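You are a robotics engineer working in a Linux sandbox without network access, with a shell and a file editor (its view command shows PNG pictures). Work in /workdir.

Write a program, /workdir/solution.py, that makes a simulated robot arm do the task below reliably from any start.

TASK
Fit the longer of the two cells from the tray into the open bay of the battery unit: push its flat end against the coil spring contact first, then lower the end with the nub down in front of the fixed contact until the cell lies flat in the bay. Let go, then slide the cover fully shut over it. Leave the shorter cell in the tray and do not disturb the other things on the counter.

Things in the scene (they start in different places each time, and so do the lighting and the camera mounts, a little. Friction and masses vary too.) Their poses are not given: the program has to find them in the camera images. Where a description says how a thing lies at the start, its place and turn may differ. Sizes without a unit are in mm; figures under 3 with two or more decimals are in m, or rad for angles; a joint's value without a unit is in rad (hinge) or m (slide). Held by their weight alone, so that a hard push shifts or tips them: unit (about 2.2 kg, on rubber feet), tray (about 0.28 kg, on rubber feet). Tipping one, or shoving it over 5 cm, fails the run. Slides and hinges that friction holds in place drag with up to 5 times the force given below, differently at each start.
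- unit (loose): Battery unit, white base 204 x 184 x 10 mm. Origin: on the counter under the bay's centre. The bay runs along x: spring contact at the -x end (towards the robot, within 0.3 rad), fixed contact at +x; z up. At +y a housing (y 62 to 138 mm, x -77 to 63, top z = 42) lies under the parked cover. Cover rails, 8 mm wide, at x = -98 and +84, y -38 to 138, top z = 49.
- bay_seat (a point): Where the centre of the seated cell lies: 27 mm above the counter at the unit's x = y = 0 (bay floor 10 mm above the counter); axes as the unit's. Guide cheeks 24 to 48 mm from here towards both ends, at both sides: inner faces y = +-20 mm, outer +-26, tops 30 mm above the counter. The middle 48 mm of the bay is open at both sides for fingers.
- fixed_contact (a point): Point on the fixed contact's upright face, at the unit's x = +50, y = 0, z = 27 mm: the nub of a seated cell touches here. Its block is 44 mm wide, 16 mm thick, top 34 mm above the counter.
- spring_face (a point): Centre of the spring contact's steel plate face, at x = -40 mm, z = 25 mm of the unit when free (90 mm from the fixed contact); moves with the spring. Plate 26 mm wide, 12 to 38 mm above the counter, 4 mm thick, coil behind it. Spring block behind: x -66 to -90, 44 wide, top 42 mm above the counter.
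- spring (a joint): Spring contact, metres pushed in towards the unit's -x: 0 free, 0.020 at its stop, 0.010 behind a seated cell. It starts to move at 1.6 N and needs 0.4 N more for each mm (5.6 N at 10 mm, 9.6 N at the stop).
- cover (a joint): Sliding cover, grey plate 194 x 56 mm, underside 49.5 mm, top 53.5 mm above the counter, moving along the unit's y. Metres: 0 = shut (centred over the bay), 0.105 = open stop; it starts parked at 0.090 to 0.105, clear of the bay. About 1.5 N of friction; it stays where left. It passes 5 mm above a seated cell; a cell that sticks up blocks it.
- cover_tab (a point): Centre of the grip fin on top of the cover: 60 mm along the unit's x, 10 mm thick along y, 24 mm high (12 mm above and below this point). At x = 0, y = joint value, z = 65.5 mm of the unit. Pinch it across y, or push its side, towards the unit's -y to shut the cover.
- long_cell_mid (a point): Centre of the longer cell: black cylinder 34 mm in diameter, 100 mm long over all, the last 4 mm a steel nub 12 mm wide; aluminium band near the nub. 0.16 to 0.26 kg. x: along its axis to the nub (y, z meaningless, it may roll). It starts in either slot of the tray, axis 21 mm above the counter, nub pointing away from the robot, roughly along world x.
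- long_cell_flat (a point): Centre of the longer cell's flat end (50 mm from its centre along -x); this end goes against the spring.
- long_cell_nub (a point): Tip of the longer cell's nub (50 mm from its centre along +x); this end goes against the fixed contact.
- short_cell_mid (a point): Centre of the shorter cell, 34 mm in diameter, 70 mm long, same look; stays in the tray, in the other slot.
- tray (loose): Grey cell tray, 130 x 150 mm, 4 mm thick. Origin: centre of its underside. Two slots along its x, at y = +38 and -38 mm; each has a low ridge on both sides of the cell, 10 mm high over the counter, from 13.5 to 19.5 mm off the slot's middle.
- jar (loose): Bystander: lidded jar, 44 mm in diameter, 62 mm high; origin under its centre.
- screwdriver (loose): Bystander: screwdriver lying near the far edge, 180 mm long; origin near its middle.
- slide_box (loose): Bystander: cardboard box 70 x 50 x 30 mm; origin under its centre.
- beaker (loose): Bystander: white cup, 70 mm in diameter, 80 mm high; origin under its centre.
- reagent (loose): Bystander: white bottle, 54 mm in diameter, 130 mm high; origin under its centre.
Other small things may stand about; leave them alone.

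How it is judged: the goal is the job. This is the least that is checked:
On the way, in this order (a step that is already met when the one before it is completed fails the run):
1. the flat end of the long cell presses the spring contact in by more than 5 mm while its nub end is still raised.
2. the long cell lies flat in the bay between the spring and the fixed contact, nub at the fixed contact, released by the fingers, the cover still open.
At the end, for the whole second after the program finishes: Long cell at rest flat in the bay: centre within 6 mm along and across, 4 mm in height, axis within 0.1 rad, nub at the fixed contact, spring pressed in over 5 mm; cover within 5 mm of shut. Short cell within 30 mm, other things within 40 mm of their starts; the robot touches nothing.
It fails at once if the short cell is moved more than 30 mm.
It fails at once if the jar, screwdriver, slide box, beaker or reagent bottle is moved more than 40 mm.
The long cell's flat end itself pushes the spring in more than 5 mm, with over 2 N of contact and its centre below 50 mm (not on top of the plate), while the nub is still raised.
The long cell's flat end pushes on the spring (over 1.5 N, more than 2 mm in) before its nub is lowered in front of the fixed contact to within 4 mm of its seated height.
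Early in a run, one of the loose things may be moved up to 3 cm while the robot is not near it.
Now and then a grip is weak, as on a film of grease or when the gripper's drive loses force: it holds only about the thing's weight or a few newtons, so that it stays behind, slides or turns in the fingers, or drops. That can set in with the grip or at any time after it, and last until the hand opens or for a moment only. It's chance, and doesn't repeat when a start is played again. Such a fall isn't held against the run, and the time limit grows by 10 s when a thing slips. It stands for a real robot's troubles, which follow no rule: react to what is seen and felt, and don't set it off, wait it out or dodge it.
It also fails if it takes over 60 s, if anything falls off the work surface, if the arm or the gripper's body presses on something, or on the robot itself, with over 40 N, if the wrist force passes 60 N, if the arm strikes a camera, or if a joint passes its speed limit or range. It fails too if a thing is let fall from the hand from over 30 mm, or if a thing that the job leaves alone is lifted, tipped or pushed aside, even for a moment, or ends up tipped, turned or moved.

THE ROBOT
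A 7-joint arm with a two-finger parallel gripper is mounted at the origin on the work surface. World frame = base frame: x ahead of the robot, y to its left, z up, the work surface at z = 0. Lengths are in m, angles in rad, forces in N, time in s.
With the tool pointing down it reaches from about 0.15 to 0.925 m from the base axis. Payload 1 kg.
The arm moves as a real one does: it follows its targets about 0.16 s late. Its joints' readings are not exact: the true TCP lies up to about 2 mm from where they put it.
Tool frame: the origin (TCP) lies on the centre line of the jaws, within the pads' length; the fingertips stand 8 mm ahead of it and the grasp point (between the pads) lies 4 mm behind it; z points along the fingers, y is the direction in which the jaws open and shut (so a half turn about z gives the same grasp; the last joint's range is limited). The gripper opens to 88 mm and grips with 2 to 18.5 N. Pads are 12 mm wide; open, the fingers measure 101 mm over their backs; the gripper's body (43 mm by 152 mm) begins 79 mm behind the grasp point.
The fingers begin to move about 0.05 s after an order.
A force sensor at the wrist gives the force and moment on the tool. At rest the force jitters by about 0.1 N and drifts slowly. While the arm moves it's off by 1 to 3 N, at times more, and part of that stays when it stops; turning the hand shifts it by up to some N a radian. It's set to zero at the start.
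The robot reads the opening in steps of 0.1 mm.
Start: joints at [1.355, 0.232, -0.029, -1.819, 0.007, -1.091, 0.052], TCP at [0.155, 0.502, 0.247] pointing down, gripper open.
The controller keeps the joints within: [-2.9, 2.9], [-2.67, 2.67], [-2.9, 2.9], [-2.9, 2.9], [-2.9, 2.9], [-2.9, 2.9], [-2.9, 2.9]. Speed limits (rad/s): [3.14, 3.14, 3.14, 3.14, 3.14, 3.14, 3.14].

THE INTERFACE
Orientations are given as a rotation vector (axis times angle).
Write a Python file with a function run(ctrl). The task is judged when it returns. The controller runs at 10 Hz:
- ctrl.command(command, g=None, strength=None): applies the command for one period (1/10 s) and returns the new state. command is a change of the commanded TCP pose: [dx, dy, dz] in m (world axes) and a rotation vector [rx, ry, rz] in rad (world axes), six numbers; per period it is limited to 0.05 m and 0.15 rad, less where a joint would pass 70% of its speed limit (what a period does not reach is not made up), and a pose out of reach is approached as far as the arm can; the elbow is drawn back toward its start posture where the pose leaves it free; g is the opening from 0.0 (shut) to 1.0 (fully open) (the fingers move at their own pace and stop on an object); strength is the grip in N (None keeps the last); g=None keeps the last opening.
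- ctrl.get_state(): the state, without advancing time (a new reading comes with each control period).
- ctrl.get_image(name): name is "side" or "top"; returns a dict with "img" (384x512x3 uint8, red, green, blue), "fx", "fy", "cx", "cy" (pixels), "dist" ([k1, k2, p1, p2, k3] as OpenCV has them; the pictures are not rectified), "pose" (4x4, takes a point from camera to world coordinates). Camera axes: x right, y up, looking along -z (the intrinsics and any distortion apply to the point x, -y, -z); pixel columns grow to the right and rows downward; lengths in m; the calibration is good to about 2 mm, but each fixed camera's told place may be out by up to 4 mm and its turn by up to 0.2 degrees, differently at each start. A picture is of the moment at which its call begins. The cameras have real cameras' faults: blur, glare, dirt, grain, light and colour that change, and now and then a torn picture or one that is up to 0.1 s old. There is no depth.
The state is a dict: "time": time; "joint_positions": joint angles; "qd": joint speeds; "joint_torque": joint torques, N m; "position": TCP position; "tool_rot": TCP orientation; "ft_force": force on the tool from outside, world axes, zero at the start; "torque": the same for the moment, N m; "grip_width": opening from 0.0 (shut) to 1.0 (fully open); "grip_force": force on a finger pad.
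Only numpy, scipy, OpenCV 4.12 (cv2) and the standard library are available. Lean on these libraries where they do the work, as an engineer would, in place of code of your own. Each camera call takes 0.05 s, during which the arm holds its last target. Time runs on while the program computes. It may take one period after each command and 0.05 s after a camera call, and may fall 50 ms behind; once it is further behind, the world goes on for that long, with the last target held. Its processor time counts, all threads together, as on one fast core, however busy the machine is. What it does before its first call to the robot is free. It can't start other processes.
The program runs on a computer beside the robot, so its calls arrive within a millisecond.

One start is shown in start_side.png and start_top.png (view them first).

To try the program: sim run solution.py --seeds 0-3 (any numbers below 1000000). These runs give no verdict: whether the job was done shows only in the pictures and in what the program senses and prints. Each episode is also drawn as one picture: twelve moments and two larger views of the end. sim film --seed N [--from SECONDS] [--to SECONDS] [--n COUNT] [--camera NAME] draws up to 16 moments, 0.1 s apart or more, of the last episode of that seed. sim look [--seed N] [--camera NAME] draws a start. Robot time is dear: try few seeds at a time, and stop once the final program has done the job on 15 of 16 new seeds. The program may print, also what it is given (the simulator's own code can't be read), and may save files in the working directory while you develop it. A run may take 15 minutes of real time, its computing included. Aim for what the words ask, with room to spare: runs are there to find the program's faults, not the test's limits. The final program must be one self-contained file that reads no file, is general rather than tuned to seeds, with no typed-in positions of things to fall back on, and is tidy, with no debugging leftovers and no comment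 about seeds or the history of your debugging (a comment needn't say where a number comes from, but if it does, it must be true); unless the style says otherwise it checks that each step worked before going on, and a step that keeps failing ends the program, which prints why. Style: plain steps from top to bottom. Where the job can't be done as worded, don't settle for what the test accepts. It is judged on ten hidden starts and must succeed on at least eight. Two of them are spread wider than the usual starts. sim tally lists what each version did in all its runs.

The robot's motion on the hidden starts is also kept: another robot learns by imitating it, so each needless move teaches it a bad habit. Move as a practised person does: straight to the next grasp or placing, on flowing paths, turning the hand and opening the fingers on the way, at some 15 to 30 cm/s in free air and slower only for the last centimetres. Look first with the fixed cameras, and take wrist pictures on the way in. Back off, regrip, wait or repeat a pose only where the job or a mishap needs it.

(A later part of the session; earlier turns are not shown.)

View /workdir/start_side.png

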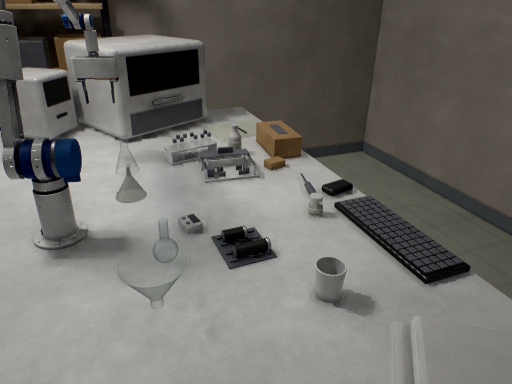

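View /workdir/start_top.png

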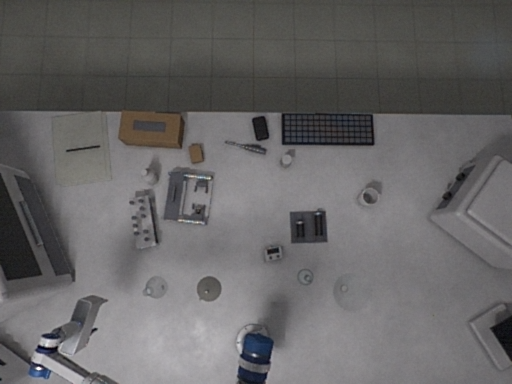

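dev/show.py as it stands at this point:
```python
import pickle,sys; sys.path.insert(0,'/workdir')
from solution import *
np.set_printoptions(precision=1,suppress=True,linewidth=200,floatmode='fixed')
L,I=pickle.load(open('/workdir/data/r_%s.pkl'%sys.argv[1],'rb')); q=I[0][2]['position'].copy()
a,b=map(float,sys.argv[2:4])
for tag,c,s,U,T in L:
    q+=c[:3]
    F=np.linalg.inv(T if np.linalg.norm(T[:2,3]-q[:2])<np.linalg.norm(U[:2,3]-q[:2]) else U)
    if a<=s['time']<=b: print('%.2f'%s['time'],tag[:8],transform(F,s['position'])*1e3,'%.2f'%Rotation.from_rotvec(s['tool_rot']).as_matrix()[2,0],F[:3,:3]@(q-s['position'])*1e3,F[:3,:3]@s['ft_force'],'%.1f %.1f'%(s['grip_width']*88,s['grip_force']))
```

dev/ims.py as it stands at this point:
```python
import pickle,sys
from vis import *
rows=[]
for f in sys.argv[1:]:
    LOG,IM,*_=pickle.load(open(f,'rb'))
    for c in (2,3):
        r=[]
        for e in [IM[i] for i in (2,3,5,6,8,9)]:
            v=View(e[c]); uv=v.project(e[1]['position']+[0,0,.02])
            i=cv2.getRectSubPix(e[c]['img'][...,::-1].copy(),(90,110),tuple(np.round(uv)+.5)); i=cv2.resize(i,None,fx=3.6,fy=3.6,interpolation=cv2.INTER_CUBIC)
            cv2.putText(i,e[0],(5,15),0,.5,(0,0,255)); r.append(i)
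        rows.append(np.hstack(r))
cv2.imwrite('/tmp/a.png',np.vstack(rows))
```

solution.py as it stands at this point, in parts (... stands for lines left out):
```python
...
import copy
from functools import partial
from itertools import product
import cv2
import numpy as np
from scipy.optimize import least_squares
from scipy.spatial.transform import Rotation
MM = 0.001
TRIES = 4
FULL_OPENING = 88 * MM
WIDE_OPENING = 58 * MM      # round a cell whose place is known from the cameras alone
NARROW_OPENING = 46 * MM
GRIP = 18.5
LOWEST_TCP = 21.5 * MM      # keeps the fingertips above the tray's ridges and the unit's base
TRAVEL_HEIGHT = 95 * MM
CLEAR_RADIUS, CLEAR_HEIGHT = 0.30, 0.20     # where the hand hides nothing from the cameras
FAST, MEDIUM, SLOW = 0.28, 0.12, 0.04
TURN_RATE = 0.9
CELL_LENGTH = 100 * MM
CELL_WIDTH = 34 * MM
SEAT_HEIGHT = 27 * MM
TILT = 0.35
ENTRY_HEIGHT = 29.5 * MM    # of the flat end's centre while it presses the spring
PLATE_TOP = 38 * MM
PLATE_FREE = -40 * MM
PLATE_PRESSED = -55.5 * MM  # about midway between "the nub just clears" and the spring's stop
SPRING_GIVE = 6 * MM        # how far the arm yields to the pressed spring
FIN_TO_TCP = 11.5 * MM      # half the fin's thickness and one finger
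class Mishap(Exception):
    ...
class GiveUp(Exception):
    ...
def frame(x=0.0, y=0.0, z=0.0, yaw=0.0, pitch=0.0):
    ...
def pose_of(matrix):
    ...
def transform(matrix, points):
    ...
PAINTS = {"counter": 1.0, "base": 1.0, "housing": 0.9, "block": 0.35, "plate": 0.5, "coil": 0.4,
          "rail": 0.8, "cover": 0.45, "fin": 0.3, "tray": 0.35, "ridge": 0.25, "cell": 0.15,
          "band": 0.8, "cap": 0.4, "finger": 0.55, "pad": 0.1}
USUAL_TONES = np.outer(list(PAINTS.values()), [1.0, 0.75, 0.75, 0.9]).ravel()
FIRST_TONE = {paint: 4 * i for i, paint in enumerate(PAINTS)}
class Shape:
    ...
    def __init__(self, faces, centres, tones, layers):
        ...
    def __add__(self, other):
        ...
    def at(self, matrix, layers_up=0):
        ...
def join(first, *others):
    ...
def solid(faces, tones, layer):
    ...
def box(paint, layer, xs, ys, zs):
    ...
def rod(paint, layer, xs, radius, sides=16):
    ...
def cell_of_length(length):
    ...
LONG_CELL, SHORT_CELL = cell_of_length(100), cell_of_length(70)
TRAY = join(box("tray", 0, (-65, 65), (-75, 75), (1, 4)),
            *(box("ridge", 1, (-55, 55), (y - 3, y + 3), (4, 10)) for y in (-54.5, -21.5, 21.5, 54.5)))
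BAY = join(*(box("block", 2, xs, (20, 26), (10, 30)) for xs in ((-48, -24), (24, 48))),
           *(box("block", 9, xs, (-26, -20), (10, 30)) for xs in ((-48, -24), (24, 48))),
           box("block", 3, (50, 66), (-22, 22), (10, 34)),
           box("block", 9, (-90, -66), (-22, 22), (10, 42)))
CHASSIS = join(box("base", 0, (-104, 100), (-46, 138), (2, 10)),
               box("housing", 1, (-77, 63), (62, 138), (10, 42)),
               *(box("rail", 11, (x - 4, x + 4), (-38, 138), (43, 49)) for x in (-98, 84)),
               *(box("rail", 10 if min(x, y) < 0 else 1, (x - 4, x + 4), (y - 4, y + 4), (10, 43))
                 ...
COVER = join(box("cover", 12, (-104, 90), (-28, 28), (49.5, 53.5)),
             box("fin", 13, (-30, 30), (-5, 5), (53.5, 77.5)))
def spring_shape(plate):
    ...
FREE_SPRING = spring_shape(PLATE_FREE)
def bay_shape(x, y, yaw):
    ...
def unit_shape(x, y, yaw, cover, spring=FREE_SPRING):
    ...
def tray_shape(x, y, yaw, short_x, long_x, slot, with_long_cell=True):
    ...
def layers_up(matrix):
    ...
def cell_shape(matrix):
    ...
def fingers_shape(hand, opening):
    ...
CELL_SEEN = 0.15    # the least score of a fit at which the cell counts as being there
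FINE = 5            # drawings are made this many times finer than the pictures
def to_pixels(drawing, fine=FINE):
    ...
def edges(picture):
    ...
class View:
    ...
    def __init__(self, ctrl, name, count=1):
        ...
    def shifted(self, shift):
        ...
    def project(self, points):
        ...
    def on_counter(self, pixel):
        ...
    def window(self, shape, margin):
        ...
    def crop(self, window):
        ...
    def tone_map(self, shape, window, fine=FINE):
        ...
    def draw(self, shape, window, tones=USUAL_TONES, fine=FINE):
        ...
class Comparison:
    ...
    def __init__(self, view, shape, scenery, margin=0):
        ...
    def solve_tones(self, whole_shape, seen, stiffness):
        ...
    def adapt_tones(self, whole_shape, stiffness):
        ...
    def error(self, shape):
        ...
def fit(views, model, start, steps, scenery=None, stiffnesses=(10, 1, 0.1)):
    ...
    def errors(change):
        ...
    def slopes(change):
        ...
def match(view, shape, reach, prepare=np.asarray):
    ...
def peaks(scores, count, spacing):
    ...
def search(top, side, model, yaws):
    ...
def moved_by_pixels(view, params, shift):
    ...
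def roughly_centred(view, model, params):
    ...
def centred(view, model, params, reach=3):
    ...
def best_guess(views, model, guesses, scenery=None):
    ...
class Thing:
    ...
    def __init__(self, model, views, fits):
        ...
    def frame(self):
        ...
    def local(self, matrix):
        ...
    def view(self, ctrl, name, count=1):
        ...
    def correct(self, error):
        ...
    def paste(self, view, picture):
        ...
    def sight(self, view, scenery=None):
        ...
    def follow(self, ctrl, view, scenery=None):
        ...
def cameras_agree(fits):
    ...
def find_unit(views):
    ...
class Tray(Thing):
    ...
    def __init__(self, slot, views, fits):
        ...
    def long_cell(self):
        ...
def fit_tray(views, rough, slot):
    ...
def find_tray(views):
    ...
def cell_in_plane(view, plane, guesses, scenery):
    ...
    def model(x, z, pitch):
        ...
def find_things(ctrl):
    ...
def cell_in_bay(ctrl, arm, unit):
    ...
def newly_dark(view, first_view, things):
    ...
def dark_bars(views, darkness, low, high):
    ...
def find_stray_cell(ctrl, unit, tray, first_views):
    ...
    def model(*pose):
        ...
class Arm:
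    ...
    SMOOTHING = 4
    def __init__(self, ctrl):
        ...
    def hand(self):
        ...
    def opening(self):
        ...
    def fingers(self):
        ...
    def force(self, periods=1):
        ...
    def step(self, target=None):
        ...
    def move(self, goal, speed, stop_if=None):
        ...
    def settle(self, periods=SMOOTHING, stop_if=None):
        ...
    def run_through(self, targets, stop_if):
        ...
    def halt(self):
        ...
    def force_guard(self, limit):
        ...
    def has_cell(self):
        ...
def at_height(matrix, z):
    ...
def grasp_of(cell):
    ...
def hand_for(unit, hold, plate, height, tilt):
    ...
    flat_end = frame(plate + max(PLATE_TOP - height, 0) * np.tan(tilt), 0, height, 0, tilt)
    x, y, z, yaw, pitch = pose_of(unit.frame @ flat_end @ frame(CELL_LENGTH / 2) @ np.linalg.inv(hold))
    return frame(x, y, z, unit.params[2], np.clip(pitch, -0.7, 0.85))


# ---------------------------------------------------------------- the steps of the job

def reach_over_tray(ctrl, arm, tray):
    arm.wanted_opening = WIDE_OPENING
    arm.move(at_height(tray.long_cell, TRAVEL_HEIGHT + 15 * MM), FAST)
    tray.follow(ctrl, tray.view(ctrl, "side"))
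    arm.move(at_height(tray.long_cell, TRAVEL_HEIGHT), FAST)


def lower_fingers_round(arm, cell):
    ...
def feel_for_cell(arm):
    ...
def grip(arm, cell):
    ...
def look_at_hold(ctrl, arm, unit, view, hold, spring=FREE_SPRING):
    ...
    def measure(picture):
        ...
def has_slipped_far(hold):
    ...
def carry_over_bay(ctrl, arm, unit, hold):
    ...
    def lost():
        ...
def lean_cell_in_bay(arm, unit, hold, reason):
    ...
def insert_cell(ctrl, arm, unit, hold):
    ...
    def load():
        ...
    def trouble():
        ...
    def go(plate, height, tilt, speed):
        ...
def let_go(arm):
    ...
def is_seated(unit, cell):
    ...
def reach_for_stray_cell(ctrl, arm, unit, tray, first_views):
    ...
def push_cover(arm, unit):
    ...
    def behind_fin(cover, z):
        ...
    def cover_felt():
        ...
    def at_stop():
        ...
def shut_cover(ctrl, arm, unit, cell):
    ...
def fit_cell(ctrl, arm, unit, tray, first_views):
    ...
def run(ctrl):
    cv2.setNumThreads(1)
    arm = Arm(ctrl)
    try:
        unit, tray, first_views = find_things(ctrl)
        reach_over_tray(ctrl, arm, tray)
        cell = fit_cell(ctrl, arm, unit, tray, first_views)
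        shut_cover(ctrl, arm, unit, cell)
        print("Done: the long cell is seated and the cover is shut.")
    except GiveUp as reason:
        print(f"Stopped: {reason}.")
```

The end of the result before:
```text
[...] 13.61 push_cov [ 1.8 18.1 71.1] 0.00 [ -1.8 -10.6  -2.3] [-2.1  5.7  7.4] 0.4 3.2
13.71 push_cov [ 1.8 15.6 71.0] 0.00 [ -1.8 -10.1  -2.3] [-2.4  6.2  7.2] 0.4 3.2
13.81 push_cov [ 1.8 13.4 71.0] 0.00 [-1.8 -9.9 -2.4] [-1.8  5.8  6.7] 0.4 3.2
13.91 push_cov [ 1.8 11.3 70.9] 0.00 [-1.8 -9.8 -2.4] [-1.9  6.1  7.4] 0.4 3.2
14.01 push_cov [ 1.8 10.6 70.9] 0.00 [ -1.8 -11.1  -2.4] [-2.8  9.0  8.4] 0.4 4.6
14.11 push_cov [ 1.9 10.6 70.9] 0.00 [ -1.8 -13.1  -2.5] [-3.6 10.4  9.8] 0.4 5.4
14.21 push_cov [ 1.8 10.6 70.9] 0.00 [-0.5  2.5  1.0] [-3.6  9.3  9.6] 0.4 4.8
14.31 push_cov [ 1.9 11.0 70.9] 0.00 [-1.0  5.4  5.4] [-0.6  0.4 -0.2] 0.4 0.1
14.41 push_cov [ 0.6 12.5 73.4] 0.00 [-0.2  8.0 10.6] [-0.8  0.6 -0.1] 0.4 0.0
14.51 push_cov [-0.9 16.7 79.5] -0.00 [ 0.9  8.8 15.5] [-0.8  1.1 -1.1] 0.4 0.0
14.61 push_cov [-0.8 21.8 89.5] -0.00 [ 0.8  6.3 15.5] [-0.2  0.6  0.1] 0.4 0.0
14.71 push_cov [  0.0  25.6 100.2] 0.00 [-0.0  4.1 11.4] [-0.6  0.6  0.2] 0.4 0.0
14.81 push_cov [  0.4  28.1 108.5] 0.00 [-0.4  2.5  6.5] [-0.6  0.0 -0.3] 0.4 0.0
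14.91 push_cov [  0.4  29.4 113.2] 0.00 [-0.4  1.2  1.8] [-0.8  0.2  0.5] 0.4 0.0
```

View /workdir/pics/film_29_1.png

```bash
cd /workdir/dev; cat > crops.py <<'E'
import pickle,sys; sys.path.insert(0,'/workdir')
from solution import *
class C:
    def __init__(s,r): s.r=r
    def get_image(s,n): return s.r
if __name__=='__main__':
  rows=[]
  for k in sys.argv[1:]:
    L,I=pickle.load(open('/workdir/data/r_%s.pkl'%k,'rb')); r=[]; last=-9
    for tag,n,st,im,P in I:
        if n!='side' or P is None or st['time']-last<.6 or tag.startswith('reach_over'): continue
        last=st['time']; v=View(C(im),n); uv=v.project([*P[0][0][:2],.045])
        i=cv2.getRectSubPix(im['img'][...,::-1].copy(),(76,66),tuple(np.round(uv)+.5)).astype(np.float32); i=np.clip(i*220/np.percentile(i,95),0,255).astype(np.uint8); i=cv2.resize(i,None,fx=5,fy=5,interpolation=cv2.INTER_CUBIC)
        cv2.putText(i,'%s %s %.1f'%(k[-4:],tag[:10],last),(5,15),0,.5,(0,0,255)); r.append(i)
    rows+=[r[i:i+5] for i in range(0,len(r),5)]
  n=max(map(len,rows))
  cv2.imwrite('/tmp/a.png',np.vstack([np.hstack(r+[0*r[0]]*(n-len(r))) for r in rows]))
E
python3 crops.py 3731099 3827861 3960485; python3 show.py 3827861 9.3 11.2; python3 show.py 3960485 9.3 11.3;  python3 show.py 3960485 13.2 14.2
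```

View /tmp/a.png

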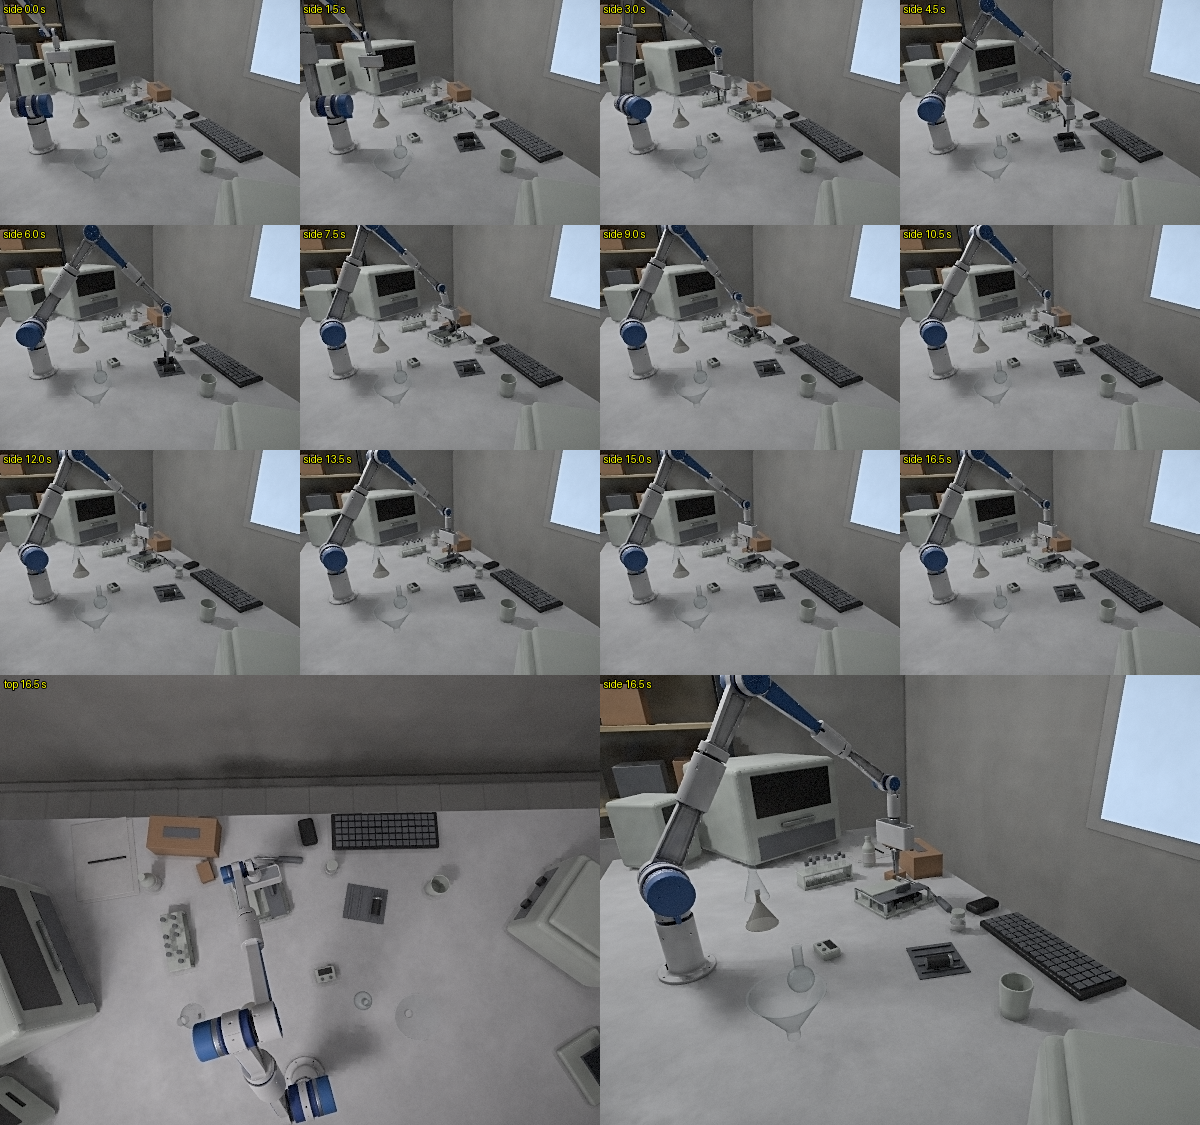

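```text
9.35 insert_c [-5.2  1.2 50.0] 0.35 [-6.4 -1.2 -2.9] [ 7.3 -0.3 -0.6] 33.3 18.5
9.45 insert_c [-6.2  1.3 50.4] 0.35 [-5.4 -1.3 -3.2] [ 7.2 -0.4 -0.9] 33.3 18.5
9.65 insert_c [-6.9  0.9 50.4] 0.35 [-4.4 -0.9 -4.5] [ 8.1 -0.3 -0.0] 33.3 18.5
9.75 insert_c [-7.4  0.7 49.4] 0.33 [-3.6 -0.7 -5.4] [ 8.2 -0.2 -0.4] 33.3 18.5
9.85 insert_c [-7.1  0.8 48.5] 0.31 [-3.6 -0.8 -6.9] [ 7.7  0.1 -0.9] 33.3 18.5
9.95 insert_c [-6.7  0.7 46.8] 0.26 [-3.8 -0.7 -8.3] [ 7.6 -0.5 -1.4] 33.3 18.5
10.05 insert_c [-6.1  0.8 44.0] 0.21 [-4.5 -0.8 -8.0] [ 7.8  0.1 -0.5] 33.3 18.5
10.15 insert_c [-5.8  0.7 41.2] 0.16 [-4.9 -0.7 -7.6] [ 7.5  0.3 -2.3] 33.3 18.5
10.25 insert_c [-5.8  0.7 38.6] 0.11 [-5.0 -0.7 -7.2] [ 8.1 -0.8 -2.1] 33.3 18.5
10.35 insert_c [-5.7  0.7 36.1] 0.07 [-5.2 -0.7 -6.8] [ 7.7  0.3 -2.5] 33.3 18.5
10.45 insert_c [-5.7  0.7 33.9] 0.04 [-4.2 -0.7 -6.2] [ 7.6  0.5 -2.2] 33.3 18.5
10.55 insert_c [-5.1  0.7 32.2] 0.03 [-2.7 -0.7 -5.6] [ 7.4  0.7 -1.4] 33.3 18.5
10.65 insert_c [-3.8  0.4 30.9] 0.02 [-1.9 -0.4 -5.0] [ 7.2  0.2 -1.5] 33.3 18.5
10.75 insert_c [-2.7  0.2 29.8] 0.01 [-1.1 -0.2 -4.2] [ 6.7  0.3 -1.5] 33.3 18.5
10.85 insert_c [-1.3  0.1 29.1] 0.01 [-1.4 -0.1 -3.6] [ 6.0 -0.6 -1.1] 33.3 18.5
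10.95 let_go [-2.7 -0.1 28.3] 0.01 [1.4 0.2 0.8] [-0.4 -0.6  0.0] 37.4 0.0
11.20 push_cov [-2.5  0.1 28.8] 0.01 [-0.2 -0.1  4.2] [-0.1 -0.1  0.4] 46.0 0.0
9.32 insert_c [-0.7  0.6 49.1] 0.35 [-8.0 -0.6 -1.9] [ 5.2 -1.2 -1.1] 33.3 18.5
9.42 insert_c [-3.2  0.6 49.6] 0.35 [-7.4 -0.6 -2.5] [ 5.8 -0.3 -0.8] 33.3 18.5
9.52 insert_c [-4.8  0.7 50.1] 0.35 [-6.8 -0.7 -3.0] [ 7.0 -0.8 -0.6] 33.3 18.5
9.62 insert_c [-5.8  0.7 50.4] 0.35 [-5.8 -0.7 -3.3] [ 7.2 -0.8 -0.5] 33.3 18.5
9.82 insert_c [-6.6  0.8 50.4] 0.35 [-4.8 -0.8 -4.6] [ 8.0 -0.6 -0.5] 33.3 18.5
9.92 insert_c [-7.1  1.1 50.2] 0.34 [-4.2 -1.1 -6.2] [ 7.9 -1.0 -0.2] 33.3 18.5
10.02 insert_c [-6.6  1.2 48.8] 0.31 [-4.4 -1.2 -7.3] [ 7.7 -0.3 -1.3] 33.3 18.5
10.12 insert_c [-6.4  1.3 46.5] 0.26 [-4.6 -1.3 -8.0] [ 7.4 -0.4 -1.2] 33.3 18.5
10.22 insert_c [-5.9  1.3 43.6] 0.21 [-5.2 -1.3 -7.5] [ 7.9 -1.1 -1.4] 33.3 18.5
10.32 insert_c [-5.8  1.4 40.8] 0.16 [-5.4 -1.4 -7.2] [ 7.5 -2.0 -1.6] 33.3 18.5
10.42 insert_c [-5.9  1.3 38.2] 0.11 [-5.3 -1.3 -6.8] [ 7.2 -0.5 -2.7] 33.3 18.5
10.52 insert_c [-5.9  1.4 35.8] 0.07 [-5.4 -1.4 -6.5] [ 7.6 -0.1 -1.7] 33.3 18.5
10.62 insert_c [-5.9  1.4 33.6] 0.04 [-4.4 -1.4 -5.9] [ 7.7 -1.0 -2.3] 33.3 18.5
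10.72 insert_c [-5.1  1.3 31.9] 0.03 [-3.0 -1.3 -5.4] [ 8.1 -0.5 -1.4] 33.3 18.5
10.82 insert_c [-4.0  1.3 30.6] 0.02 [-2.1 -1.3 -4.7] [ 7.3  0.0 -0.5] 33.3 18.5
10.92 insert_c [-2.8  1.2 29.6] 0.01 [-1.2 -1.2 -3.9] [ 6.5 -0.7 -0.8] 33.3 18.5
11.02 insert_c [-1.4  1.1 28.9] 0.01 [-1.5 -1.1 -3.3] [ 6.3 -0.3 -0.8] 33.3 18.5
11.12 let_go [-3.0  1.0 28.0] 0.00 [1.6 0.1 0.8] [ 0.0 -0.1 -0.8] 37.4 0.0
13.27 push_cov [ 1.6 57.6 70.4] 0.00 [ -1.6 -24.4  -0.9] [-2.1  3.8  4.1] 0.4 2.6
13.37 push_cov [ 1.6 45.4 70.1] 0.00 [ -1.6 -22.0  -0.9] [-0.8  3.7  6.4] 0.4 2.5
13.47 push_cov [ 1.6 34.6 70.0] 0.00 [ -1.6 -18.5  -1.0] [-0.4  4.2  5.0] 0.4 2.5
13.57 push_cov [ 1.5 26.0 70.0] 0.00 [ -1.5 -14.5  -1.1] [-2.3  4.1  3.9] 0.4 2.5
13.67 push_cov [ 1.5 19.9 70.0] 0.00 [ -1.5 -10.4  -1.1] [-1.3  3.9  5.1] 0.4 2.4
13.77 push_cov [ 1.5 16.2 70.0] 0.00 [-1.5 -8.7 -1.2] [-1.8  3.5  5.6] 0.4 2.4
13.87 push_cov [ 1.5 15.0 69.9] 0.00 [-1.5 -9.5 -1.3] [-1.9  7.7  7.0] 0.4 4.2
13.97 push_cov [ 1.5 15.1 69.9] 0.00 [-0.4  2.5  1.3] [-2.4  7.0  8.2] 0.4 3.9
14.07 push_cov [ 1.4 15.5 70.1] 0.00 [-0.6  5.3  5.7] [-0.9 -0.1 -0.1] 0.4 0.0
14.17 push_cov [-0.1 17.7 72.8] -0.00 [ 0.4  7.3 11.0] [-0.4 -0.3 -0.3] 0.4 0.0
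```

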